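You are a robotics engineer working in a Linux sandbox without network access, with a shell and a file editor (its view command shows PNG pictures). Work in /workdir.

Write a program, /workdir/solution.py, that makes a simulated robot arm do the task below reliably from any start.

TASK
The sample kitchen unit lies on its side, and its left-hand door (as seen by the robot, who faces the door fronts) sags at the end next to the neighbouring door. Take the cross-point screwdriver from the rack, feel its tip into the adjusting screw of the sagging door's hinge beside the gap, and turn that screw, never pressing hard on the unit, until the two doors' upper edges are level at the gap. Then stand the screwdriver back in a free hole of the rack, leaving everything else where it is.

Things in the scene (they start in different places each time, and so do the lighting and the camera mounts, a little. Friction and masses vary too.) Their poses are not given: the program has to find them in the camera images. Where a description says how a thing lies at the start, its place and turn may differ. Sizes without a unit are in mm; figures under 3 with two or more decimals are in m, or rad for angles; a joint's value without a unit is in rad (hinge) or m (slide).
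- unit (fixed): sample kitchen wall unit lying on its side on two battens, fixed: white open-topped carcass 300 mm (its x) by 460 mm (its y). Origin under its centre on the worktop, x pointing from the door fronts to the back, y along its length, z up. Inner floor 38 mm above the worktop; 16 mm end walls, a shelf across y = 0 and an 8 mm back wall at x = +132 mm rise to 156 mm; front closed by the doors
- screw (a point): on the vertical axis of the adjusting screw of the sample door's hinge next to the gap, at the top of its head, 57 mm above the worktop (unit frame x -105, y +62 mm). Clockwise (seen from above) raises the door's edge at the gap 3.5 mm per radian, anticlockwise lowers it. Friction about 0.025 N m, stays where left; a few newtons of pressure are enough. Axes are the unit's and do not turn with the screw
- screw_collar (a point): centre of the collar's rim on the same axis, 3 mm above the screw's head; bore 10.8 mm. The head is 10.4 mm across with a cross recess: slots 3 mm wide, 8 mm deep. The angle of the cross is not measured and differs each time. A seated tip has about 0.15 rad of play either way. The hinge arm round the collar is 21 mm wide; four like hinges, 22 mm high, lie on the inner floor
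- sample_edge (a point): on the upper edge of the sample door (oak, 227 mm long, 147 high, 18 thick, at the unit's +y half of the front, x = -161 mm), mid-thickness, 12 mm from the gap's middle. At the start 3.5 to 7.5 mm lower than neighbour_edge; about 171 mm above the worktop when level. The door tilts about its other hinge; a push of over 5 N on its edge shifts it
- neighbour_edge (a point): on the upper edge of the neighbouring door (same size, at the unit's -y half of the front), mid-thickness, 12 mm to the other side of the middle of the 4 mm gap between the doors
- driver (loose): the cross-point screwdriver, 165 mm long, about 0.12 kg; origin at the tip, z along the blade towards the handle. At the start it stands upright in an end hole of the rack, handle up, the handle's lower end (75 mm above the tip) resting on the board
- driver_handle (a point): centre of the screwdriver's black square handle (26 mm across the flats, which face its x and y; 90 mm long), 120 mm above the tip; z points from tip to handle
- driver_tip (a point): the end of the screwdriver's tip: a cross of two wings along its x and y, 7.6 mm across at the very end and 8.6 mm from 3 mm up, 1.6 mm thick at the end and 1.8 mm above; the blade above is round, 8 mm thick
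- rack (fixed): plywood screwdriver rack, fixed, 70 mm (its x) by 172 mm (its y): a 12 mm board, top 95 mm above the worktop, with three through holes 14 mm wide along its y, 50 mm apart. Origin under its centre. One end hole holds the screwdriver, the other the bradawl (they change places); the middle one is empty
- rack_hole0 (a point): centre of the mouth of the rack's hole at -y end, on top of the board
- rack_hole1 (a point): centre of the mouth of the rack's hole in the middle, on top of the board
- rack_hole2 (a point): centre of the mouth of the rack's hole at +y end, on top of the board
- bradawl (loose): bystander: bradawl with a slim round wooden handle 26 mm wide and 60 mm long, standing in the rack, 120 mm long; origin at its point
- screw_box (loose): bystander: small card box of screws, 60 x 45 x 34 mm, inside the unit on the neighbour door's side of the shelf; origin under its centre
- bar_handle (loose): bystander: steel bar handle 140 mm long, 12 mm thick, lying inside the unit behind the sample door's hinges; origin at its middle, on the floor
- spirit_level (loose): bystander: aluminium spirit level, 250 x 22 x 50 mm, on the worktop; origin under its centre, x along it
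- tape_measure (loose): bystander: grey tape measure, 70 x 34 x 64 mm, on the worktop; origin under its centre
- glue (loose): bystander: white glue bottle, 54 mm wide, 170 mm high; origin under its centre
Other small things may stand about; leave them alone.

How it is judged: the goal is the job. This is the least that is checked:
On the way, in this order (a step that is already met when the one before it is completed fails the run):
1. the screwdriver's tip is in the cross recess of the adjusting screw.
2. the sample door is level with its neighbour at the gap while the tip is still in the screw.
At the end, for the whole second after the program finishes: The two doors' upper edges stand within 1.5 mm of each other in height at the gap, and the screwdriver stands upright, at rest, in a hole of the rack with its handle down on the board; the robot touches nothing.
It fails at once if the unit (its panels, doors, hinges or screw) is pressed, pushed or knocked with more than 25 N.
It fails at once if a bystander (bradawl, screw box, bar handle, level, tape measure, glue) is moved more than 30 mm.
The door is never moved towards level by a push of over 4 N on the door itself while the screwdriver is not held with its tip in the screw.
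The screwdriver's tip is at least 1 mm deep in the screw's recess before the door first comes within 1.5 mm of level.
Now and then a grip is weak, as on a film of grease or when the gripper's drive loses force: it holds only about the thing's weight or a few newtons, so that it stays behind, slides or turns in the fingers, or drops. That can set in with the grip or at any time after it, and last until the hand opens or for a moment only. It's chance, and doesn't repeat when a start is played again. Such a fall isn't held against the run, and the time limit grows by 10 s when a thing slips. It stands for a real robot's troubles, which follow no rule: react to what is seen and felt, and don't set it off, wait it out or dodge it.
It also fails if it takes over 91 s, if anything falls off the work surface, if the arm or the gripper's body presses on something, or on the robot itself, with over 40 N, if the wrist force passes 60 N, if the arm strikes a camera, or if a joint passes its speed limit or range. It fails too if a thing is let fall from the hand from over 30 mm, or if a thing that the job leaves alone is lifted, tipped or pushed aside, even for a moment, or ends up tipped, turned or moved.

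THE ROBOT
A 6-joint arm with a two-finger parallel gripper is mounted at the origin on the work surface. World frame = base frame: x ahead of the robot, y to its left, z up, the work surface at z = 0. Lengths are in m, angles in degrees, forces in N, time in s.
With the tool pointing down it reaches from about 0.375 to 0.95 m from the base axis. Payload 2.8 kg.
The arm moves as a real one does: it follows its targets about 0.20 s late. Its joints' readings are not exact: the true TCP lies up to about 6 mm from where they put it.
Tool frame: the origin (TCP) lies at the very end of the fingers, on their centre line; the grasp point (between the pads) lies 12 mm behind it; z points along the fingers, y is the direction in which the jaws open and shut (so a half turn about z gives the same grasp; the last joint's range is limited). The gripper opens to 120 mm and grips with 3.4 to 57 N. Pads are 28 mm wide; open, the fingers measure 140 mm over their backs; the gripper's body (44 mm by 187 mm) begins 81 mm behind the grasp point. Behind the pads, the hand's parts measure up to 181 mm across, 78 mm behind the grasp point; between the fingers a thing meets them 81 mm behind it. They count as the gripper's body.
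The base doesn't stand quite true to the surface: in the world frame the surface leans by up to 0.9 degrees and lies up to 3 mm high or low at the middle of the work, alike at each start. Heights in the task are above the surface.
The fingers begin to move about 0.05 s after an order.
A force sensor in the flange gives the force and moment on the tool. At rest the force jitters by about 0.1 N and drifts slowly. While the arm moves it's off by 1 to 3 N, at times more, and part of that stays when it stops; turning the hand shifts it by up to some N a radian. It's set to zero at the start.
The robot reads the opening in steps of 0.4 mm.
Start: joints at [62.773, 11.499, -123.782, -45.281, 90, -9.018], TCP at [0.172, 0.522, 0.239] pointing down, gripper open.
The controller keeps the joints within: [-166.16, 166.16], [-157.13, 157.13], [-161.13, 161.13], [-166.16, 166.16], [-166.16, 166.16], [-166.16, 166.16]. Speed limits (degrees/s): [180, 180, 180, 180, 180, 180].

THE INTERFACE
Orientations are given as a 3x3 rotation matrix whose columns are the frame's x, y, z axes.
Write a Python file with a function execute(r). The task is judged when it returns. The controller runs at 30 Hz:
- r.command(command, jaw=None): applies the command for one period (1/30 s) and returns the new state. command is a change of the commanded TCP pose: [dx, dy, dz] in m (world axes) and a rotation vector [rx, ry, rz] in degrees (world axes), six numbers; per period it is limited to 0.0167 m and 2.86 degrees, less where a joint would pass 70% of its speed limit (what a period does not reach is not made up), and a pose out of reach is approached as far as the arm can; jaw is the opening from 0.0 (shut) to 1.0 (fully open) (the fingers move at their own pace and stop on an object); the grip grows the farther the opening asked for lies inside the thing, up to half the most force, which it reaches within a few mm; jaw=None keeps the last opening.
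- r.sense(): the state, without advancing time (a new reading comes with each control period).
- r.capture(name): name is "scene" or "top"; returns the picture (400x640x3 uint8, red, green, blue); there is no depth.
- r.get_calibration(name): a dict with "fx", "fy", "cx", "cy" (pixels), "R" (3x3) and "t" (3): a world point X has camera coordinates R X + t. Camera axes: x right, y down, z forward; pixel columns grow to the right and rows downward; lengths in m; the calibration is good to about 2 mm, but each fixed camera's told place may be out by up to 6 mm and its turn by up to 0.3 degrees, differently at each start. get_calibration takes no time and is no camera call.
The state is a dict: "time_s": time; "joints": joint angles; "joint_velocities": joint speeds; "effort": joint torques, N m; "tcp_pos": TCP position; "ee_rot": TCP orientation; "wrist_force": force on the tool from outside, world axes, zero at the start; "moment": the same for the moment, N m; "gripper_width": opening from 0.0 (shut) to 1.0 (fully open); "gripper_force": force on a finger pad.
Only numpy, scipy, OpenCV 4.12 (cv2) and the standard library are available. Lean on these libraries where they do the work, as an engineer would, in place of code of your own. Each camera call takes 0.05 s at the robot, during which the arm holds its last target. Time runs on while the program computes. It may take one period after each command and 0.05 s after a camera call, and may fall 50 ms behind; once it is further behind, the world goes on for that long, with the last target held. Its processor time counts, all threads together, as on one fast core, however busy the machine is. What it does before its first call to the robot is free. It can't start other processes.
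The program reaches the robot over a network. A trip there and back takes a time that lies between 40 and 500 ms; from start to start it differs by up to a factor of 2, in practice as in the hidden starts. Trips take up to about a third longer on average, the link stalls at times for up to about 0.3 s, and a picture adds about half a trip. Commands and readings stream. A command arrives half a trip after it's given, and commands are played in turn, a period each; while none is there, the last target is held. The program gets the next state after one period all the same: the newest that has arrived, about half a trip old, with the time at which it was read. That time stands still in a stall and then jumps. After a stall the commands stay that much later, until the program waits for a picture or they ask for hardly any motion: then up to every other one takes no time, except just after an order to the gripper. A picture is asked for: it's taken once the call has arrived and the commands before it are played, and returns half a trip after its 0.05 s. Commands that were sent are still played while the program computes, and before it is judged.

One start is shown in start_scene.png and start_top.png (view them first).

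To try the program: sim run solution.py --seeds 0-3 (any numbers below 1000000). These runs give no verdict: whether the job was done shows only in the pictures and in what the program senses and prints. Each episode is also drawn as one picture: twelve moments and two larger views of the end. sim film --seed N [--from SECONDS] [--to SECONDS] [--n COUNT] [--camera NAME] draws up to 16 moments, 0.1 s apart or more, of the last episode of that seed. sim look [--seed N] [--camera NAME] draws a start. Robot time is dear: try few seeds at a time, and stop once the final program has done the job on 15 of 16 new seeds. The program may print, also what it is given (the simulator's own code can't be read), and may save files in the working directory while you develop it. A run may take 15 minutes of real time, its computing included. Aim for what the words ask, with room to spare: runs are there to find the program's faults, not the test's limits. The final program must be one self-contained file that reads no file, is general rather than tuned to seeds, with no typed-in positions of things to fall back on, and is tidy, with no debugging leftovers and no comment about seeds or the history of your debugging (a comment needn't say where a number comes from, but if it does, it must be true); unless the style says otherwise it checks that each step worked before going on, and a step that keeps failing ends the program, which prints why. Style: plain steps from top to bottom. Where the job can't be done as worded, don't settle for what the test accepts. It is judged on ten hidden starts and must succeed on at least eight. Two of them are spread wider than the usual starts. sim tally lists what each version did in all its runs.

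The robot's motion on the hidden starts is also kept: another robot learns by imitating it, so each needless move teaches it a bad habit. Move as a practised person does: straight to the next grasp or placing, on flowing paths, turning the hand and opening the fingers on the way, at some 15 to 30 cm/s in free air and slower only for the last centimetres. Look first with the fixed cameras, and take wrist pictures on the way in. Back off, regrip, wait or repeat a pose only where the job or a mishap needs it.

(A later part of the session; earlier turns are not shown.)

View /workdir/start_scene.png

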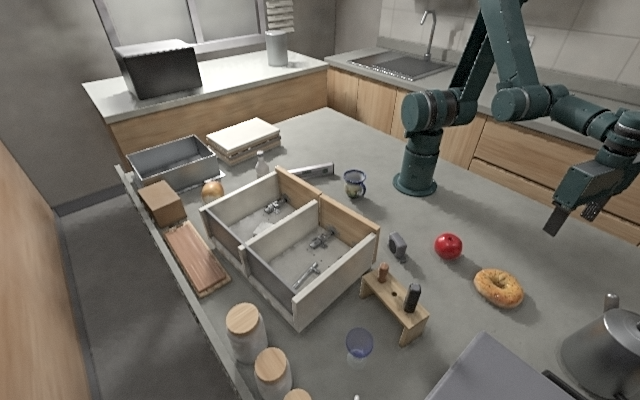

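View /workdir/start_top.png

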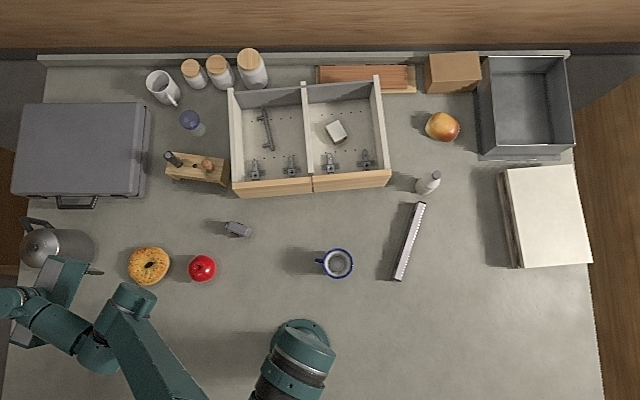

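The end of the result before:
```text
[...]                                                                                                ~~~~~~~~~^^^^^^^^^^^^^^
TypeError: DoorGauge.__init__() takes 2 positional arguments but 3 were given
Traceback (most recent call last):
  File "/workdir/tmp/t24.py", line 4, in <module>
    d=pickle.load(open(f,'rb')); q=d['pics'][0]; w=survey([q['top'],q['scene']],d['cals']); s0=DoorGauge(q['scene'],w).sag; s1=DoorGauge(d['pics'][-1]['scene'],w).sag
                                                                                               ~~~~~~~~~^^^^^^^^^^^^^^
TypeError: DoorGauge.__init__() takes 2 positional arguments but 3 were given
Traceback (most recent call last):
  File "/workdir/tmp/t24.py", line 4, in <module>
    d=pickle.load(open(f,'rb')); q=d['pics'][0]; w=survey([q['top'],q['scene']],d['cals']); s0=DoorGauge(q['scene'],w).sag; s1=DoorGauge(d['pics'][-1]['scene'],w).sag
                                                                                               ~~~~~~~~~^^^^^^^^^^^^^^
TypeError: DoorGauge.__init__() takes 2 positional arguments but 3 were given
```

```bash
cd /workdir && cat solution.py | sed -n 1,480p
```

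```bash
cd /workdir && cat solution.py | sed -n 481,1000p; sim tally | tail -30
```

```text
"""Level a sagging cabinet door by turning its hinge screw with a screwdriver.

Lengths are in m and angles in rad. The "seen" frame is the world as the two
cameras place it; it differs by some mm from the world of the arm's readings,
and pictures of the hand tie the two together.
"""
from types import SimpleNamespace

import cv2
import numpy as np
from scipy.ndimage import gaussian_filter1d, shift

MM = 1e-3
DEG = np.pi / 180
DT = 1 / 30
UP = np.array([0.0, 0.0, 1.0])
CLOCKWISE = -1                  # sign of a turn about UP
POINT_DOWN = np.diag([1.0, -1.0, -1.0])
CAMERAS = ("top", "scene")

# Boxes are (x0, x1, y0, y1, z0, z1) in the frame of the thing they belong to.
UNIT_PANELS = MM * np.array([
    [-170, -152, 2, 229, 24, 171],      # sample door
    [-170, -152, -229, -2, 24, 171],    # neighbouring door
    [-150, 150, 214, 230, 22, 156],     # end walls
    [-150, 150, -230, -214, 22, 156],
    [-138, 150, -8, 8, 38, 156],        # shelf
    [128, 136, -214, 214, 38, 156]])    # back wall
RACK_BOARD = MM * np.array([-35, 35, -86, 86, 83, 95])
HAND_PARTS = MM * np.array([
    [-22, 22, -93.5, 93.5, -189, -100],  # body
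    [-15, 15, -27, 27, -100, 0],         # fingers
    [-32, 32, -32, 32, -310, -190]])     # wrist
WRIST_LINKS = MM * np.array([            # from the TCP, x away from the base, z up
    [-33, 33, -33, 33, 191, 290],
    [-200, -20, -38, 38, 205, 280]])
COLLAR = MM * np.array([-105, 62, 60])
DOOR_PIVOT = MM * np.array([-161, 180, 49])
DOOR_LEVER = DOOR_PIVOT[1] - 12 * MM
DOOR_TOP = 171 * MM
DOOR_INSIDE = -152 * MM
DOOR_RISE = 3.5 * MM            # per radian of the screw
USUAL_SAG = 5.5 * MM            # where the fits start from
BOARD_TOP = 95 * MM
HOLE_PITCH = 50 * MM
BLADE = 75 * MM                 # from the tip to the handle's lower end
DRIVER = 165 * MM
HANDLE_WIDTH = 26 * MM
GRIP = 120 * MM                 # from the tip to the finger ends
JAW_SPAN = 120 * MM
START_TCP = np.array([0.17194, 0.52245, 0.23857])
START_YAW = (62.773 + 9.018) * DEG
LONGEST_STEP = 15 * MM          # the controller would cut a much longer one short
WRIST_RANGE = 160 * DEG
WRIST_TO_TIP = 0.34

OPEN = 56 * MM
FIRM_GRIP = 20.0                # N on a pad
SLID = 5.5 * MM                 # the least slide in the fingers that a picture shows for sure
SLANTED = 4.5 * DEG             # likewise the least turn between the pads
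SCREW_HOVER = 55 * MM           # heights of the tip for the pictures before it goes in
RACK_HOVER = 25 * MM
PRESSURE = 5.0                  # N along the blade
BORNE = 3.3                     # N; more than the friction of sliding into a hole
SIDE_FORCE = 1.2                # N across the blade, beyond which the hand yields
IN_COLLAR = 1.6 * MM            # depths below the collar's rim; the screw's head is at 3 mm
SEATED = 7.5 * MM
RECESS_BOTTOM = 11 * MM
TOO_DEEP = 15 * MM
PLAY = 0.15                     # of the tip in the recess, either way
TWIST = 115 * DEG
TWIST_RATE = 45 * DEG
TURN_RATE = 52 * DEG
SEARCH_PITCH = 2 * MM
SEARCH_SPEED = 5 * MM
SEARCH_TIME = 8.0               # s, for the rack's hole
SWEEPS = 6                      # twists to and fro, for the screw
LEVEL = 0.4 * MM                # a sag too small to turn the screw for
GOOD_ENOUGH = 1.1 * MM          # a sag too small to fetch the screwdriver again for
LEFT_BEHIND = 2.4 * MM          # a sag that even the rough measure shows for sure
LAST_START = 60.0               # s; a later try would run out of time
TRIES = 3


class Failure(Exception):
    """A step did not work and trying again did not help."""


class Setback(Exception):
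    """The work at the screw must begin again, with a fresh grip."""


# ---------------------------------------------------------------- geometry

def rot(vector):
    return cv2.Rodrigues(np.asarray(vector, float))[0]


def rotz(angle):
    return rot([0, 0, angle])


def bearing(vector):
    return np.arctan2(vector[1], vector[0])


class Frame:
    """A pose; calling it maps its own coordinates to the world's."""

    def __init__(self, R, origin):
        self.R, self.origin = R, origin

    def __call__(self, points):
        return np.asarray(points) @ self.R.T + self.origin

    def local(self, points):
        return (points - self.origin) @ self.R


class Camera:
    """A pinhole camera, with a small correction of its told place and turn."""

    def __init__(self, cal, error=np.zeros(6)):
        R = np.array(cal["R"])
        self.focal = np.array([cal["fx"], cal["fy"]])
        self.centre = np.array([cal["cx"], cal["cy"]])
        self.eye = -R.T @ np.array(cal["t"]) + error[:3]
        self.R = R @ rot(error[3:])

    def pixels(self, points):
        p = (points - self.eye) @ self.R.T
        return p[..., :2] / p[..., 2:] * self.focal + self.centre


def grid(x, y, z):
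    return np.stack(np.broadcast_arrays(x, y, z), -1)


def hidden(points, eye, boxes):
    """Which points have one of the boxes between them and the eye."""
    ray = (eye - points)[:, None] + 1e-12
    lo = (boxes[:, 0::2] + 0.2 * MM - points[:, None]) / ray
    hi = (boxes[:, 1::2] - 0.2 * MM - points[:, None]) / ray
    enter, leave = np.minimum(lo, hi).max(2), np.maximum(lo, hi).min(2)
    return ((enter < leave) & (leave > 0)).any(1)


def edgelets(a, b, step, margin):
    """Pairs of points 1 mm apart, spread along the edge from a to b."""
    length = np.linalg.norm(b - a)
    along = np.arange(margin, length - margin + 1e-9, step)[:, None] + [0, MM]
    return a + along[..., None] * (b - a) / length


def box_edgelets(box, step):
    """Edgelets of a box's four upper and four upright edges."""
    top = np.array([[box[i], box[j], box[5]] for i, j in ((0, 2), (1, 2), (1, 3), (0, 3))])
    ends = [*np.roll(top, 1, 0), *(top - UP * (box[5] - box[4]))]
    return np.vstack([edgelets(a, b, step, 6.5 * MM) for a, b in zip([*top, *top], ends)])


def outline_edgelets(corners, pixels, step):
    """Edgelets round the outline of a convex body, given its corners' pixels."""
    hull = corners[cv2.convexHull(pixels.astype(np.float32), returnPoints=False)[:, 0]]
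    sides = np.roll(hull, -1, 0) - hull
    lengths = np.linalg.norm(sides, axis=1)
    starts = np.r_[0, lengths.cumsum()]
    along = np.arange(step / 2, starts[-1], step)
    k = np.searchsorted(starts, along) - 1
    share = ((along - starts[k])[:, None] + [0, MM]) / lengths[k, None]
    return hull[k, None] + share[..., None] * sides[k, None]


def rounded_prism(half_x, half_y, radius, z0, z1, bevel):
    corners = []
    for z, r in ((z0, radius - bevel), (z0 + bevel, radius),
                 (z1 - bevel, radius), (z1, radius - bevel)):
        for a in np.linspace(0, np.pi / 2, 7):
            x, y = half_x - radius + r * np.cos(a), half_y - radius + r * np.sin(a)
            corners += [[x, y, z], [-x, y, z], [x, -y, z], [-x, -y, z]]
    return np.array(corners)


# The handle, the gripper's body and the cap on the wrist, as their outlines show in the pictures.
HANDLE_SHAPE = rounded_prism(11.3 * MM, 11.3 * MM, 4 * MM, 76 * MM, 164 * MM, 2 * MM)
HAND_SHAPE = rounded_prism(22 * MM, 92.5 * MM, 3 * MM, -190.5 * MM, -105.5 * MM, 2 * MM)
WRIST_CAP = rounded_prism(28 * MM, 28 * MM, 28 * MM, -284 * MM, -269 * MM, 2 * MM)


# ------------------------------------------------------------ picture tools

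def sample(image, pixels):
    pixels = pixels.astype(np.float32)
    return cv2.remap(image, pixels[..., 0], pixels[..., 1], cv2.INTER_CUBIC)


def smooth(image):
    return cv2.GaussianBlur(image.astype(np.float32), (0, 0), 0.6)


def log_red(image):
    """The black handle and the green hand are both dark in this channel."""
    return np.log(smooth(image[..., 0]) + 20)


def normals(pairs):
    """Unit normals of projected edgelets (outward on an outline), and their lengths."""
    along = pairs[..., 1, :] - pairs[..., 0, :]
    length = np.linalg.norm(along, axis=-1) + 1e-9
    return along[..., ::-1] * [1, -1] / length[..., None], length


def find_edges(image, pixels, normal, reach):
    """Distance along each normal to the best edge within reach, and its weight."""
    s = np.arange(-reach - 0.5, reach + 0.51, 0.25)
    profile = sample(image, pixels[:, None] + s[:, None] * normal[:, None])
    g = np.sqrt((profile[:, 4:] - profile[:, :-4]) ** 2 @ [1, 3, 2])
    before, here, after, s = g[:, :-2], g[:, 1:-1], g[:, 2:], s[3:-3]
    peak = (here >= before) & (here > after)
    k = (here * peak * np.exp(-(s / reach) ** 2)).argmax(1)
    a, b, c, found = (v[np.arange(len(k)), k] for v in (before, here, after, peak))
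    fine = np.clip(0.5 * (a - c) / np.minimum(a - 2 * b + c, -1e-6), -0.5, 0.5)
    return s[k] + 0.25 * fine, found * np.clip((b - 3) / 12, 0, 1)


def fit_edges(images, project, prior, sigma):
    """Adjust parameters until the edgelets that project() gives lie on picture edges.

    Returns the parameters and, for each edgelet, whether it lies on an edge.
    """
    images = [cv2.cvtColor(smooth(image), cv2.COLOR_RGB2YCrCb) for image in images]
    p = prior.copy()
    for reach in (5, 4, 3, 2.5, 2, 1.5, 1.5, 1.5):
        pairs = project(p)
        normal, length = normals(np.vstack(pairs))
        pixels = np.vstack(pairs)[:, 0]
        offset, weight = np.hstack([find_edges(image, q[:, 0], normals(q)[0], reach)
                                    for image, q in zip(images, pairs)])
        trust = weight * np.minimum(4 * length, 1) / (0.5 * reach) ** 2
        J = np.stack([((np.vstack(project(p + 1e-5 * e))[:, 0] - pixels) * normal).sum(1) / 1e-5
                      for e in np.eye(len(p))], 1)
        step = np.zeros(len(p))
        for _ in range(6):
            w = trust / (1 + ((offset - J @ step) / (0.2 * reach)) ** 2)
            step = np.linalg.solve(J.T @ (J * w[:, None]) + np.diag(sigma ** -2.0),
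                                   J.T @ (w * offset) + (prior - p) / sigma ** 2)
        p += step
    return p, (np.abs(offset - J @ step) < 0.7) & (weight > 0)


# ------------------------------------------------------- finding the things

PLAN_STEP = 4 * MM
PLAN_X = np.arange(0.1, 1.0, PLAN_STEP)[:, None]
PLAN_Y = np.arange(-0.65, 0.7, PLAN_STEP)


def wood_plan(image, camera, height):
    """Plan view, at the given height, of how wood-coloured the picture is."""
    red, green, blue = cv2.split(smooth(image))
    light = red + green + blue + 30
    wood = np.clip((red - blue) / light / 0.04 - 1, 0, 1) * np.clip((green - blue) / light / 0.02, 0, 1)
    return sample(wood, camera.pixels(grid(PLAN_X, PLAN_Y, height)))


def dark_plan(image, camera, height):
    """Plan view of how much darker the picture is than what lies round about."""
    red = log_red(image)
    dark = np.clip((cv2.blur(red, (31, 31)) - cv2.blur(red, (3, 3))) / 0.4, 0, 1)
    return sample(dark, camera.pixels(grid(PLAN_X, PLAN_Y, height)))


def find_rectangle(plan, half_x, half_y, yaws, bonus=lambda yaw: 0):
    """(x, y, yaw) of the rectangle that stands out best from its surroundings."""
    rim = 22 * MM
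    n = int((np.hypot(half_x, half_y) + rim) / PLAN_STEP) + 2
    a = np.arange(-n, n + 1) * PLAN_STEP
    found = []
    for yaw in yaws:
        beyond = (np.abs(grid(a[:, None], a, 0) @ rotz(yaw))[..., :2] - [half_x, half_y]).max(-1)
        inside, around = beyond < 0, (beyond >= 0) & (beyond < rim)
        kernel = (inside / inside.sum() - around / around.sum()).astype(np.float32)
        scores = cv2.filter2D(plan, -1, kernel, borderType=cv2.BORDER_CONSTANT) + bonus(yaw)
        _, score, _, (j, i) = cv2.minMaxLoc(scores)
        found.append((score, PLAN_X[i, 0], PLAN_Y[j], yaw))
    return np.array(max(found)[1:])


def rough_places(images, cameras):
    """(x, y, yaw) of the unit and of the rack, from their wooden parts."""
    top, scene = zip(images, cameras)
    doors = wood_plan(*top, DOOR_TOP) * cv2.dilate(wood_plan(*scene, 0.14), np.ones((9, 9)))
    unit = find_rectangle(doors, 25 * MM, 229 * MM, np.arange(-48, 49, 2) * DEG)
    unit += rotz(unit[2]) @ [176 * MM, 0, 0]

    board = np.minimum(wood_plan(*top, BOARD_TOP), wood_plan(*scene, BOARD_TOP))
    in_unit = np.abs(grid(PLAN_X - unit[0], PLAN_Y - unit[1], 0) @ rotz(unit[2])) < [0.2, 0.24, 1]
    board[in_unit.all(-1)] = 0
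    black = np.mean([dark_plan(*view, BOARD_TOP + h * MM) for view in (top, scene) for h in (10, 30, 50)], 0)
    black = cv2.dilate(black, np.ones((3, 3)))

    def handle_at_an_end(yaw):
        hole = rotz(yaw)[:2, 1] * HOLE_PITCH / PLAN_STEP
        return 0.4 * np.maximum(shift(black, hole, order=0), shift(black, -hole, order=0))

    return unit, find_rectangle(board, 35 * MM, 86 * MM, np.arange(-90, 90, 4) * DEG, handle_at_an_end)


def survey(images, cals):
    """Fit unit, rack, worktop and both cameras' errors to the two pictures."""
    def frames(p):
        lean, middle = rot([p[7], p[8], 0]), np.array([0.6, 0, 0])
        return [Frame(lean @ rotz(yaw), lean @ ([x, y, p[6]] - middle) + middle)
                for x, y, yaw in (p[0:3], p[3:6])]

    def cameras(p):
        return [Camera(cal, error) for cal, error in zip(cals, p[10:].reshape(2, 6))]

    def project(p):
        unit, rack = frames(p)
        sagged = Frame(rot([p[9] / DOOR_LEVER, 0, 0]), DOOR_PIVOT)
        return [camera.pixels(np.vstack([rack(board), unit(sagged(door - DOOR_PIVOT)), unit(rest)]))
                for camera, (door, rest) in zip(cameras(p), visible)]

    # unit (3), rack (3), worktop height and lean (3), sag, camera errors (2 x 6)
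    prior = np.hstack([*rough_places(images, [Camera(c) for c in cals]), 0, 0, 0, USUAL_SAG, np.zeros(12)])
    sigma = np.r_[[1] * 6, 2 * MM, 0.008, 0.008, 3 * MM, ([3 * MM] * 3 + [0.0025] * 3) * 2]
    board = box_edgelets(RACK_BOARD, 3 * MM)
    visible = []
    for camera in cameras(prior):
        eye = frames(prior)[0].local(camera.eye)
        edges = [box_edgelets(panel, 4 * MM) for panel in UNIT_PANELS]
        edges = [e[~hidden(e[:, 0], eye, UNIT_PANELS)] for e in edges]
        visible.append((edges[0], np.vstack(edges[1:])))
    p, on_edge = fit_edges(images, project, prior, sigma)
    unit, rack = frames(p)
    return SimpleNamespace(unit=unit, rack=rack, cameras=cameras(p), backdrop=log_red(images[1]),
                           up=unit.R[:, 2], lean=np.cross(UP, unit.R[:, 2]),
                           match=min(on_edge.mean(), on_edge[:len(board)].mean()))


def find_racked_driver(images, world):
    """The hole that holds the screwdriver, its tip's place and the yaw of its flats."""
    red = [log_red(image) for image in images]
    holes = world.rack(grid(0, [-HOLE_PITCH, HOLE_PITCH], BOARD_TOP))
    lower_handles = holes[:, None] + grid(0, 0, np.arange(15, 55, 5) * MM)
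    hole = holes[sample(red[1], world.cameras[1].pixels(lower_handles)).mean(1).argmin()]
    tip = hole - BLADE * world.rack.R[:, 2]
    a = np.arange(-3, 3.1, 0.5) * MM
    shifts = grid(a[:, None], a, 0).reshape(-1, 3)
    found = []
    for yaw in np.arange(0, 90, 3) * DEG:
        corners = Frame(world.rack.R @ rotz(yaw), tip)(HANDLE_SHAPE)
        score = 0
        for image, camera in zip(red, world.cameras):
            pairs = camera.pixels(outline_edgelets(corners, camera.pixels(corners), 3 * MM))
            moved = camera.pixels(corners.mean(0) + shifts) - camera.pixels(corners.mean(0))
            score = score + outline_contrast(image, pairs + moved[:, None, None])
        found.append((score.max(), yaw, score.argmax()))
    score, yaw, k = max(found)
    return SimpleNamespace(hole=hole, tip=tip + shifts[k], score=score,
                           yaw=yaw + bearing(world.rack.R[:, 0]))


def stands_in_rack(image, world):
    """Whether the scene camera shows the black handle upright on the board, at its hole."""
    camera = world.cameras[1]
    corners = Frame(world.rack.R, world.driver.hole - BLADE * world.up)(HANDLE_SHAPE)
    a = np.arange(-4, 5) * MM
    shifts = grid(a[:, None], a, 0).reshape(-1, 1, 1, 3)
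    outlines = outline_edgelets(corners, camera.pixels(corners), 3 * MM) + shifts
    return outline_contrast(log_red(image), camera.pixels(outlines)).max() > 0.12


def outline_contrast(image, pairs):
    """For each candidate outline, how much darker it is just inside than just outside."""
    normal, length = normals(pairs)
    step = sample(image, pairs[..., 0, :] + 0.6 * normal) - sample(image, pairs[..., 0, :] - 0.6 * normal)
    return (np.minimum(step, 0.45) * length).sum(-1) / length.sum(-1)


def reading_error(images, world, state):
    """How far, horizontally, the cameras see the hand from where the arm's readings put it.

    The height is left out: its error is about the same at the rack and at the
    screw, so taking the screwdriver from its known height cancels it.
    """
    tool = Frame(state["ee_rot"], state["tcp_pos"])
    arm = Frame(rotz(state["joints"][0] * DEG), tool.origin)

    def free_outline(shape, camera, links):
        """The part of a shape's outline with neither fingers nor arm before or behind it."""
        e = outline_edgelets(tool(shape), camera.pixels(tool(shape)), 2 * MM)
        behind = e[:, 0] + 0.2 * (e[:, 0] - camera.eye)
        covered = (hidden(arm.local(behind), arm.local(camera.eye), links)
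                   | hidden(tool.local(behind), tool.local(camera.eye), HAND_PARTS[1:2]))
        return e[~covered] - tool.origin

    def project(p):
        seen = Frame(rotz(p[3]), tool.origin + p[:3])
        return [camera.pixels(seen(e)) for camera, e in zip(world.cameras, outlines)]

    outlines = []
    for camera in world.cameras:
        cap = free_outline(WRIST_CAP, camera, WRIST_LINKS[1:])
        rim = cap[cap[:, 0, 2] > -WRIST_CAP[:, 2].min() - 6 * MM]
        outlines.append(np.vstack([free_outline(HAND_SHAPE, camera, WRIST_LINKS), rim]))
    p, on_edge = fit_edges(images, project, np.zeros(4), np.array([4 * MM, 4 * MM, 1.5 * MM, 0.004]))
    return np.array([p[0], p[1], 0])


def find_held_driver(red, camera, hand, tip, sideways):
    """Where the tip now is in the tool frame, and how far the blade slants along the tool's x.

    Looks for the handle's lower end and the dark tip, round their last known places.
    """
    across = np.arange(-sideways, sideways + 0.1 * MM, 0.5 * MM)
    tip_across = np.arange(-2 * sideways, 2 * sideways + 0.1 * MM, 0.5 * MM)
    along = np.arange(-20, 36) * MM
    driver = Frame(POINT_DOWN, tip)

    def contrast(part):
        moved = driver(part) + grid(across, 0, along[:, None]).reshape(-1, 1, 1, 3)
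        return outline_contrast(red, camera.pixels(hand(moved))).reshape(len(along), -1)

    outline = outline_edgelets(HANDLE_SHAPE, camera.pixels(hand(driver(HANDLE_SHAPE))), 2.5 * MM)
    height = outline[:, 0, 2] - BLADE
    sides = contrast(outline[(height > 4 * MM) & (height < 22 * MM)])
    sides -= sides.max(1, keepdims=True)    # they tell nothing of the length
    handle_score = contrast(outline[height < 4 * MM]) + sides

    spot = camera.pixels(hand(driver(4 * MM * UP) + grid(tip_across, 0, along[:, None])))
    lighter = [sample(red, spot + step) - sample(red, spot) for step in ((-2.2, 0), (2.2, 0), (0, -2.2), (0, 2.2))]
    tip_score = 0.25 * np.clip(np.min(lighter, 0) + np.mean(lighter, 0), 0, 1)

    slant = (tip_across - across[:, None]) / BLADE
    score = (handle_score[:, :, None] + tip_score[:, None] - np.minimum(3 * np.abs(slant), 0.12)
             - 2 * np.abs(along)[:, None, None])
    places = grid(along[:, None, None], across[:, None], tip_across).reshape(-1, 3)
    close = np.abs(places - places[score.argmax()]).max(1) < 3 * MM
    z, x, tip_x = np.average(places[close], 0, np.exp((score.ravel()[close] - score.max()) / 0.015))
    return tip + [tip_x, 0, z if abs(z) > SLID else 0], (tip_x - x) / BLADE


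class DoorGauge:
    """Measures how far the sample door hangs below its neighbour at the gap.

    It follows the line between the doors' inner faces and their brighter top faces
    in the scene camera.
    """

    def __init__(self, world):
        self.unit, self.camera = world.unit, world.cameras[1]
        self.pieces = np.r_[-214:-14, 14:214].reshape(-1, 10) * MM
        self.line = np.array([0, 0, USUAL_SAG])     # height, slope, sag

    def in_view(self, hand):
        middles = hand.local(self.unit(grid(DOOR_INSIDE, self.pieces.mean(1), DOOR_TOP)))
        return ~hidden(middles, hand.local(self.camera.eye), HAND_PARTS + np.tile([-8, 8], 3) * MM)

    def exact(self, image, hand):
        """The sag, or None if the hand hides more than the doors' outer ends."""
        in_view = self.in_view(hand)
        return self.fit(image, self.pieces[in_view], slice(0, 3)) if in_view[5:-5].all() else None

    def rough(self, image, hand):
        """The sag from the little that shows past the hand, whose shadow can make it read too small."""
        self.line[2] /= 2
        return self.fit(image, self.pieces[self.in_view(hand)], slice(2, 3))

    def fit(self, image, y, free):
        step = 0.25 * MM
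        rise = np.arange(-56, 57) * step
        terms = grid(1.0, y, (y > 0) * (y - DOOR_PIVOT[1]) / DOOR_LEVER)
        A = terms.mean(1)[:, free]
        grey = cv2.cvtColor(image.astype(np.float32), cv2.COLOR_RGB2GRAY)
        for _ in range(4):
            z = DOOR_TOP + (terms @ self.line).reshape(-1, 1) + rise
            strip = sample(grey, self.camera.pixels(self.unit(grid(DOOR_INSIDE, y.reshape(-1, 1), z))))
            slope = gaussian_filter1d(strip.reshape(*y.shape, -1).mean(1), 2 * MM / step, order=1)
```

```text
            slope *= np.abs(rise) < 7 * MM
            peak = slope.max(1) + 1e-6
            crest = np.maximum(slope - 0.6 * peak[:, None], 0)
            seen = crest @ rise / (crest.sum(1) + 1e-9)
            w = clarity = np.minimum(peak / np.median(peak), 1)
            for _ in range(8):
                change = np.linalg.lstsq(A * w[:, None], seen * w, rcond=None)[0]
                w = clarity / np.hypot(1, (seen - A @ change) / (0.6 * MM))
            self.line[free] += change
        return self.line[2]


# ------------------------------------------------------------------ the arm

def ease(u):
    u = np.clip(u, 0, 1)
    return u * u * (3 - 2 * u)


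class Arm:
    """Keeps track of the commanded pose: a place, a yaw, and a small lean of the yaw axis."""

    def __init__(self, r):
        self.r = r
        self.state = r.sense()
        self.pos, self.yaw, self.lean = START_TCP, START_YAW, np.zeros(3)
        self.tip = None     # of the held screwdriver, in the tool frame
        self.loads = []

    @property
    def tool(self):
        return Frame(self.state["ee_rot"], self.state["tcp_pos"])

    @property
    def opening(self):
        return self.state["gripper_width"] * JAW_SPAN

    @property
    def yaw_lag(self):
        """The commanded yaw less the yaw last read."""
        return -bearing(rotz(-self.yaw) @ self.tool.R[:, 0])

    def seen(self, error):
        """The tool frame as the cameras see it."""
        return Frame(self.tool.R, self.tool.origin + error)

    def is_empty(self):
        return self.opening < HANDLE_WIDTH - 4 * MM

    def load(self, periods):
        """Mean wrist force and moment over the last periods."""
        return np.mean(self.loads[-periods:], 0)

    def rotation(self, yaw=None, lean=None):
        yaw = self.yaw if yaw is None else yaw
        lean = self.lean if lean is None else lean
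        return rot(lean) @ rotz(yaw) @ POINT_DOWN

    def tip_to(self, place, yaw=None, lean=None):
        """Where the TCP must be for the tip to be at the given place."""
        return place - self.rotation(yaw, lean) @ self.tip

    def step(self, pos, yaw, lean, opening=None):
        pos = self.pos + (pos - self.pos) / max(np.linalg.norm(pos - self.pos) / LONGEST_STEP, 1)
        turn = cv2.Rodrigues(self.rotation(yaw, lean) @ self.rotation().T)[0].ravel()
        jaw = None if opening is None else opening / JAW_SPAN
        self.state = self.r.command(np.r_[pos - self.pos, turn / DEG], jaw)
        self.pos, self.yaw, self.lean = pos, yaw, lean
        self.loads.append(np.r_[self.state["wrist_force"], self.state["moment"]])

    def glide(self, *legs, turn=None, lean=None, opening=None, stop=lambda: False):
        """Flow through overlapping legs; each leg, like the turn, is (goal, start time, duration).

        Returns whether the end was reached before stop() came true.
        """
        pos0, yaw0, lean0 = self.pos, self.yaw, self.lean
        yaw, turn_start, turn_time = turn or (yaw0, 0, DT)
        lean = lean0 if lean is None else lean
        moves = np.diff([pos0] + [leg[0] for leg in legs], axis=0)
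        starts, times = np.array([leg[1:] for leg in legs]).T
        end = max(*(starts + times), turn_start + turn_time)
        for t in np.arange(DT, end + DT, DT):
            self.step(pos0 + ease((t - starts) / times) @ moves,
                      yaw0 + (yaw - yaw0) * ease((t - turn_start) / turn_time),
                      lean0 + (lean - lean0) * ease(t / end), opening)
            opening = None
            if stop():
                return False
        return True

    def wait(self, done, seconds, opening=None):
        self.glide((self.pos, 0, seconds), opening=opening, stop=done)

    def settle(self, within):
        self.wait(lambda: np.linalg.norm(self.tool.origin - self.pos) < within, 1.2)

    def look(self, names=CAMERAS):
        images = [self.r.capture(name) for name in names]
        self.step(self.pos, self.yaw, self.lean)
        return images


def travel_time(a, b, turn):
    return max(0.35 + np.linalg.norm(b - a) / 0.25, 0.2 + abs(turn) / (55 * DEG))


class Feeler:
    """Brings the tip down on a hole's mouth, leans on it lightly and yields sideways."""

    def __init__(self, arm, mouth, up, lead):
        self.arm, self.mouth, self.up, self.lead = arm, mouth, up, lead
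        self.aside = np.zeros(3)
        self.searched = self.push = 0.0
        self.zero = np.median(arm.loads[-15:], 0)
        above = arm.tip_to(mouth - self.depth * up)
        aiming = np.linalg.norm(above - arm.pos) / 0.05
        self.hurry((above, 0, 0.25 + aiming), (arm.tip_to(mouth + 4 * MM * up), aiming, 0.7))
        if not self.is_blocked():
            self.zero = np.median(arm.loads[-15:], 0)

    def is_blocked(self):
        return self.arm.load(2)[2] - self.zero[2] > PRESSURE

    def hurry(self, *legs):
        """Glide down through what should be free air, and stop early if it is not."""
        arm = self.arm
        if arm.glide(*legs, stop=self.is_blocked):
            arm.wait(lambda: self.is_blocked() or arm.tool.origin[2] - arm.pos[2] < self.lead + 0.5 * MM, 1.2)

    @property
    def depth(self):
        return (self.mouth - self.arm.tool(self.arm.tip)) @ self.up

    def take_depth_as(self, depth):
        """Correct the tool's length, after a slide in the fingers, by what touch has shown."""
        self.arm.tip = self.arm.tip + (depth - self.depth) * UP

    def spiral(self):
        """Slide one period further along a widening spiral."""
        def point(length):
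            angle = np.sqrt(4 * np.pi * length / SEARCH_PITCH)
            return rotz(angle)[:, 0] * angle * SEARCH_PITCH / (2 * np.pi)

        self.aside += point(self.searched + SEARCH_SPEED * DT) - point(self.searched)
        self.searched += SEARCH_SPEED * DT

    def press(self, turn=0.0):
        """One period. The target leads the measured tip, so a late reading can't run it on."""
        arm = self.arm
        if arm.is_empty():
            raise Failure("the screwdriver has fallen from the hand")
        load = arm.load(2) - self.zero
        self.push = load[2]
        side = np.array([-load[4], load[3], 0]) / WRIST_TO_TIP
        side -= side / max(np.linalg.norm(side) / SIDE_FORCE, 1)
        self.aside += side * 0.3 * MM * DT
        lead = self.lead * np.clip(1 - self.push / PRESSURE, 0, 1)
        lead -= 0.25 * MM * max(self.push - 1.4 * PRESSURE, 0)
        place = self.mouth + self.aside + side * 0.2 * MM - (self.depth + lead) * self.up
        arm.step(arm.tip_to(place, arm.yaw + turn), arm.yaw + turn, arm.lean)

    def sink(self, depth):
        """Go down until something bears the tool or the depth is reached."""
        borne = 0
        for _ in range(int(15 / DT)):
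            self.press()
            borne = borne + 1 if self.push > BORNE else 0
            if borne >= 4 or self.depth > depth:
                return


# ---------------------------------------------------------------- the steps

def look_around(arm):
    cals = [arm.r.get_calibration(name) for name in CAMERAS]
    for _ in range(TRIES):
        images = arm.look()
        world = survey(images, cals)
        world.driver = find_racked_driver(images, world)
        world.gauge = DoorGauge(world)
        world.sag = world.gauge.exact(images[1], arm.tool)
        if world.match > 0.6 and world.driver.score > 0.3 and world.sag is not None:
            print(f"the door sags {world.sag / MM:.1f} mm")
            return world
    raise Failure("can't make out the unit, the rack and the screwdriver")


def reach_for_driver(arm, world):
    """Come in above the handle and see there how far the arm's readings are off."""
    least = min(60 * DEG, bearing(world.driver.tip) + 50 * DEG)
    yaw = least + (world.driver.yaw - least) % (90 * DEG)
    above = world.driver.tip + (DRIVER + 20 * MM) * world.up
    time = travel_time(arm.pos, above, yaw - arm.yaw)
    arm.glide((above + 35 * MM * world.up, 0, time), (above, time - 0.6, 0.7),
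              turn=(yaw, 0, time), lean=world.lean, opening=OPEN)
    arm.settle(3 * MM)
    world.rack_error = reading_error(arm.look(), world, arm.state)


def let_go(arm):
    arm.wait(lambda: arm.opening > OPEN - 15 * MM, 1.5, opening=OPEN)


def grip_driver(arm, world):
    """Close on the handle; a wide grip has caught its corners, a weak one is taken again."""
    place = world.driver.tip - world.rack_error + GRIP * world.up
    above = place + world.up * ((arm.pos - place) @ world.up)
    arm.glide((above, 0, 0.3), (place, 0, 0.65), lean=world.lean)
    arm.settle(2 * MM)
    for _ in range(TRIES + 1):
        arm.wait(lambda: arm.state["gripper_force"] > FIRM_GRIP, 1.2, opening=0.0)
        arm.wait(arm.is_empty, 0.1)
        askew = arm.opening > HANDLE_WIDTH + 5 * MM
        if not (askew or arm.is_empty()) and arm.state["gripper_force"] > FIRM_GRIP:
            arm.tip = GRIP * UP
            return
        let_go(arm)
        if askew:
            arm.glide((place, 0, 0.8), turn=(arm.yaw - 25 * DEG, 0, 0.6))
    raise Failure("can't get a firm, square grip on the screwdriver")


def carry(arm, world, place, yaw):
    """Draw the screwdriver out, swing it over the unit's walls and bring its tip to a place.

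    Returns whether it is still in the hand.
    """
    goal = arm.tip_to(place, yaw)
    height = world.unit.origin[2] + DOOR_TOP + 30 * MM + arm.tip[2]
    high_start, high_goal = (p + (height - p[2]) * world.up for p in (arm.pos, goal))
    time = travel_time(high_start, high_goal, yaw - arm.yaw)
    if arm.glide((high_start, 0, 1.2), (high_goal, 0.75, time), (goal, time + 0.45, 0.85),
                 turn=(yaw, 0.75, time), stop=arm.is_empty):
        arm.settle(3 * MM)
    return not arm.is_empty()


def check_still_racked(arm, world):
    """After the handle slid from the fingers: go back above it if it stands in its hole."""
    above = world.driver.tip - world.rack_error + (DRIVER + 70 * MM) * world.up
    arm.glide((above, 0, travel_time(arm.pos, above, 0)), opening=OPEN)
    arm.settle(3 * MM)
    image, = arm.look(["scene"])
    if not stands_in_rack(image, world):
        raise Failure("the screwdriver has fallen from the hand")


def fetch_driver(arm, world):
    """Grip the screwdriver and bring it above the screw, the wrist wound back for the turn."""
    collar = world.unit(COLLAR)
    yaw = min(bearing(world.cameras[1].eye - collar) + 90 * DEG, bearing(collar) + 140 * DEG)
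    for _ in range(TRIES):
        grip_driver(arm, world)
        if carry(arm, world, collar - world.rack_error + SCREW_HOVER * world.up, yaw):
            return
        check_still_racked(arm, world)
    raise Failure("the screwdriver keeps sliding from the fingers")


def touch_screw(arm, world):
    """Aim by eye and lower the tip until it rests on the hinge or in the screw."""
    images = arm.look()
    world.screw_error = reading_error(images, world, arm.state)
    tip, slant = find_held_driver(log_red(images[1]) - world.backdrop, world.cameras[1],
                                  arm.seen(world.screw_error), arm.tip, 8 * MM)
    arm.tip = np.array([tip[0], 0, max(tip[2], GRIP)])    # hanging free, it can only have slid down
    if abs(slant) > SLANTED:
        raise Setback("the screwdriver has turned in the fingers")
    feeler = Feeler(arm, world.unit(COLLAR) - world.screw_error, world.up, lead=2 * MM)
    feeler.sink(SEATED)
    # cross is the hand's yaw at which a seated tip lies in the middle of its play
    screw = SimpleNamespace(first_yaw=arm.yaw, cross=arm.yaw, sweeps=0, in_collar=feeler.depth > IN_COLLAR)
    if not screw.in_collar:
        feeler.take_depth_as(IN_COLLAR)     # it rests on the rim or on the head, no higher
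    return feeler, screw


def seat_tip(arm, feeler, screw):
    """Twist, and slide about if need be, until the tip drops into the cross or one sweep is over."""
    way = CLOCKWISE if arm.yaw > screw.first_yaw - TWIST / 2 else -CLOCKWISE
    resting = feeler.depth
    for _ in range(int(TWIST / TWIST_RATE / DT)):
        if not screw.in_collar:
            feeler.spiral()
        feeler.press(way * TWIST_RATE * DT)
        if feeler.push < 1.0 or feeler.depth > resting + 0.9 * MM:
            screw.cross = arm.yaw - arm.yaw_lag + way * (PLAY - TWIST_RATE * DT)
            feeler.sink(SEATED)
            if feeler.depth >= SEATED:
                return
            screw.in_collar |= feeler.depth > resting + 2 * MM
            resting = feeler.depth
    screw.in_collar = False
    screw.sweeps += 1
    if screw.sweeps >= SWEEPS:
        raise Setback("can't feel the screw's recess")


def turn_screw(arm, feeler, screw, angle):
    """Take up the play and turn. Returns the screw's turn, cut short if the tool slides in the fingers."""
    swing = screw.cross + angle + np.copysign(PLAY, angle) - arm.yaw
    if abs(arm.state["joints"][5] * DEG - swing) > WRIST_RANGE:
        raise Setback("the wrist has no turn left")
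    periods = int((0.25 + abs(swing) / TURN_RATE) / DT)
    for share in np.diff(ease(np.arange(periods + 7) / periods)):   # the last periods let the wrist catch up
        feeler.press(swing * share)
        if feeler.depth > TOO_DEEP:
            break
    turned = np.clip(screw.cross, arm.yaw - PLAY, arm.yaw + PLAY) - screw.cross
    screw.cross += turned
    return turned


def renew_grip(arm, feeler):
    """With the tip borne, ease the fingers just off the handle and close them again."""
    print("the grip is weak: taking a new one")
    arm.glide((arm.pos, 0, 0.12), opening=arm.opening + 8 * MM)
    arm.glide((arm.pos, 0, 0.5), opening=0.0)
    feeler.sink(SEATED)


def level_door(arm, world):
    """Seat the tip, turn the screw by what the door sags, and see that the door has followed."""
    feeler, screw = touch_screw(arm, world)
    for _ in range(SWEEPS + TRIES):
        if feeler.depth < SEATED:
            seat_tip(arm, feeler, screw)
        seated, before = feeler.depth >= SEATED, world.sag
        if seated and abs(world.sag) > LEVEL:
            turned = turn_screw(arm, feeler, screw, CLOCKWISE * world.sag / DOOR_RISE)
            world.sag -= CLOCKWISE * turned * DOOR_RISE

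        image, = arm.look(["scene"])
        hand = arm.seen(world.screw_error)
        seen = world.gauge.rough(image, hand)
        in_vain = False
        if seated and seen > world.sag + LEFT_BEHIND:
            in_vain = seen > before - LEFT_BEHIND / 2
            world.sag = before if in_vain else seen
        elif not seated and abs(seen - before) > 0.65 * TWIST * DOOR_RISE:
            world.sag, screw.cross = seen, arm.yaw
            feeler.take_depth_as(RECESS_BOTTOM)     # the door followed the sweep, so the tip is in

        if in_vain or feeler.depth > TOO_DEEP:
            tip, _ = find_held_driver(log_red(image) - world.backdrop, world.cameras[1], hand, arm.tip, 0)
            if tip[2] < arm.tip[2]:
                feeler.take_depth_as(max(feeler.depth + tip[2] - arm.tip[2], IN_COLLAR))
            else:
                feeler.take_depth_as(IN_COLLAR if in_vain else RECESS_BOTTOM)
            if arm.tip[2] < GRIP - 22 * MM:
                raise Setback("the screwdriver has slid too far up in the fingers")
            renew_grip(arm, feeler)
        elif arm.state["gripper_force"] < FIRM_GRIP:
            renew_grip(arm, feeler)
        elif abs(world.sag) <= LEVEL:
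            return
    raise Setback("the door won't come level")


def rack_driver(arm, world):
    """Stand the screwdriver in the hole it came from and open the fingers."""
    mouth = world.driver.hole - world.rack_error
    hover = mouth + RACK_HOVER * world.up
    view = bearing(world.cameras[1].eye - mouth)
    facing = view + np.copysign(90 * DEG, arm.yaw - view)   # the camera then sees a shift along the pads
    yaw = np.clip(arm.yaw, facing - 25 * DEG, facing + 25 * DEG)
    if not carry(arm, world, hover, yaw):
        raise Failure("the screwdriver has fallen from the hand")
    for _ in range(TRIES):
        image, = arm.look(["scene"])
        hand = arm.seen(world.rack_error)
        arm.tip, slant = find_held_driver(log_red(image), world.cameras[1], hand, arm.tip, 8 * MM)
        if abs(slant) > SLANTED:
            upright = world.lean - slant * hand.R[:, 1]
            arm.glide((arm.tip_to(hover, lean=upright), 0, 0.6), lean=upright)
            arm.settle(3 * MM)
        if lower_into_hole(arm, Feeler(arm, mouth, world.up, lead=4 * MM)):
            let_go(arm)
            return
        arm.glide((arm.tip_to(hover), 0, 0.8))
        arm.settle(2 * MM)
    raise Failure("can't get the screwdriver into the rack")


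def lower_into_hole(arm, feeler):
    """Feel the tip into the rack's hole and lower it. Returns whether the handle is on the board."""
    deadline = arm.state["time_s"] + SEARCH_TIME
    while feeler.depth < 3 * MM:
        if arm.state["time_s"] > deadline:
            return False
        if feeler.push > BORNE:
            feeler.spiral()
        feeler.press()
    feeler.lead = 1.8 * MM
    feeler.hurry((arm.tip_to(feeler.mouth + feeler.aside - (BLADE - 4 * MM) * feeler.up), 0, 0.8))
    feeler.sink(BLADE + 12 * MM)
    return feeler.depth > BLADE - 12 * MM


def withdraw(arm, world):
    """Lift the hand off and look at the result. Returns what is still wrong with the door, if anything."""
    arm.glide((arm.pos + 0.12 * world.up, 0, 0.8))
    arm.settle(10 * MM)
    image, = arm.look(["scene"])
    if not stands_in_rack(image, world):
        raise Failure("the screwdriver is not standing in the rack")
    sag = world.gauge.exact(image, arm.seen(world.rack_error))
    if sag is None:
        print("the hand hides the doors from the camera; the counted turn stands")
        return None
    print(f"the doors' edges are {abs(sag) / MM:.1f} mm apart")
    world.sag = sag - np.clip(sag, -LEVEL, LEVEL)   # the counted turn said level: it weighs a little too
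    return "the door is not level" if abs(sag) > GOOD_ENOUGH else None


def execute(r):
    arm = Arm(r)
    try:
        world = look_around(arm)
        reach_for_driver(arm, world)
        for _ in range(TRIES):
            fetch_driver(arm, world)
            try:
                level_door(arm, world)
                trouble = None
            except Setback as setback:
                trouble = str(setback)
            rack_driver(arm, world)
            trouble = trouble or withdraw(arm, world)
            if not trouble or arm.state["time_s"] > LAST_START:
                break
            print(trouble)
        if trouble:
            raise Failure(trouble)
        print("done")
    except Failure as failure:
        print("stopped:", failure)
versions 1-7: 63 runs
version 8, v.py: 6 runs, on seeds 7-12; peak wrist force 56 N, highest fall 0 mm, largest shift of a thing to be left alone 0 mm
version 9, v.py: 1 runs, on seeds 9; peak wrist force 14 N, highest fall 0 mm, largest shift of a thing to be left alone 0 mm
version 10, f1t.py: 1 runs, on seeds 13; peak wrist force 7 N, highest fall 0 mm, largest shift of a thing to be left alone 0 mm
version 11, f2t.py: 1 runs, on seeds 14; peak wrist force 17 N, highest fall 0 mm, largest shift of a thing to be left alone 0 mm
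version 12, f3t.py: 1 runs, on seeds 6; peak wrist force 18 N, highest fall 0 mm, largest shift of a thing to be left alone 0 mm
version 13, f4t.py: 1 runs, on seeds 14; peak wrist force 3 N, highest fall 0 mm, largest shift of a thing to be left alone 0 mm
version 14, f4t.py: 1 runs, on seeds 14; peak wrist force 13 N, highest fall 0 mm, largest shift of a thing to be left alone 0 mm
version 15, f1t.py: 1 runs, on seeds 13; peak wrist force 40 N, highest fall 84 mm, largest shift of a thing to be left alone 0 mm
version 16, f3t.py: 3 runs, on seeds 15-17; peak wrist force 15 N, highest fall 0 mm, largest shift of a thing to be left alone 0 mm
version 17, v.py: 6 runs, on seeds 15,20-24; peak wrist force 14 N, highest fall 0 mm, largest shift of a thing to be left alone 0 mm
version 18, solution.py as it stands: 6 runs, on seeds 100-105; peak wrist force 18 N, highest fall 0 mm, largest shift of a thing to be left alone 0 mm
version 19, v.py: 3 runs, on seeds 22,55,100; peak wrist force 12 N, highest fall 0 mm, largest shift of a thing to be left alone 0 mm
```

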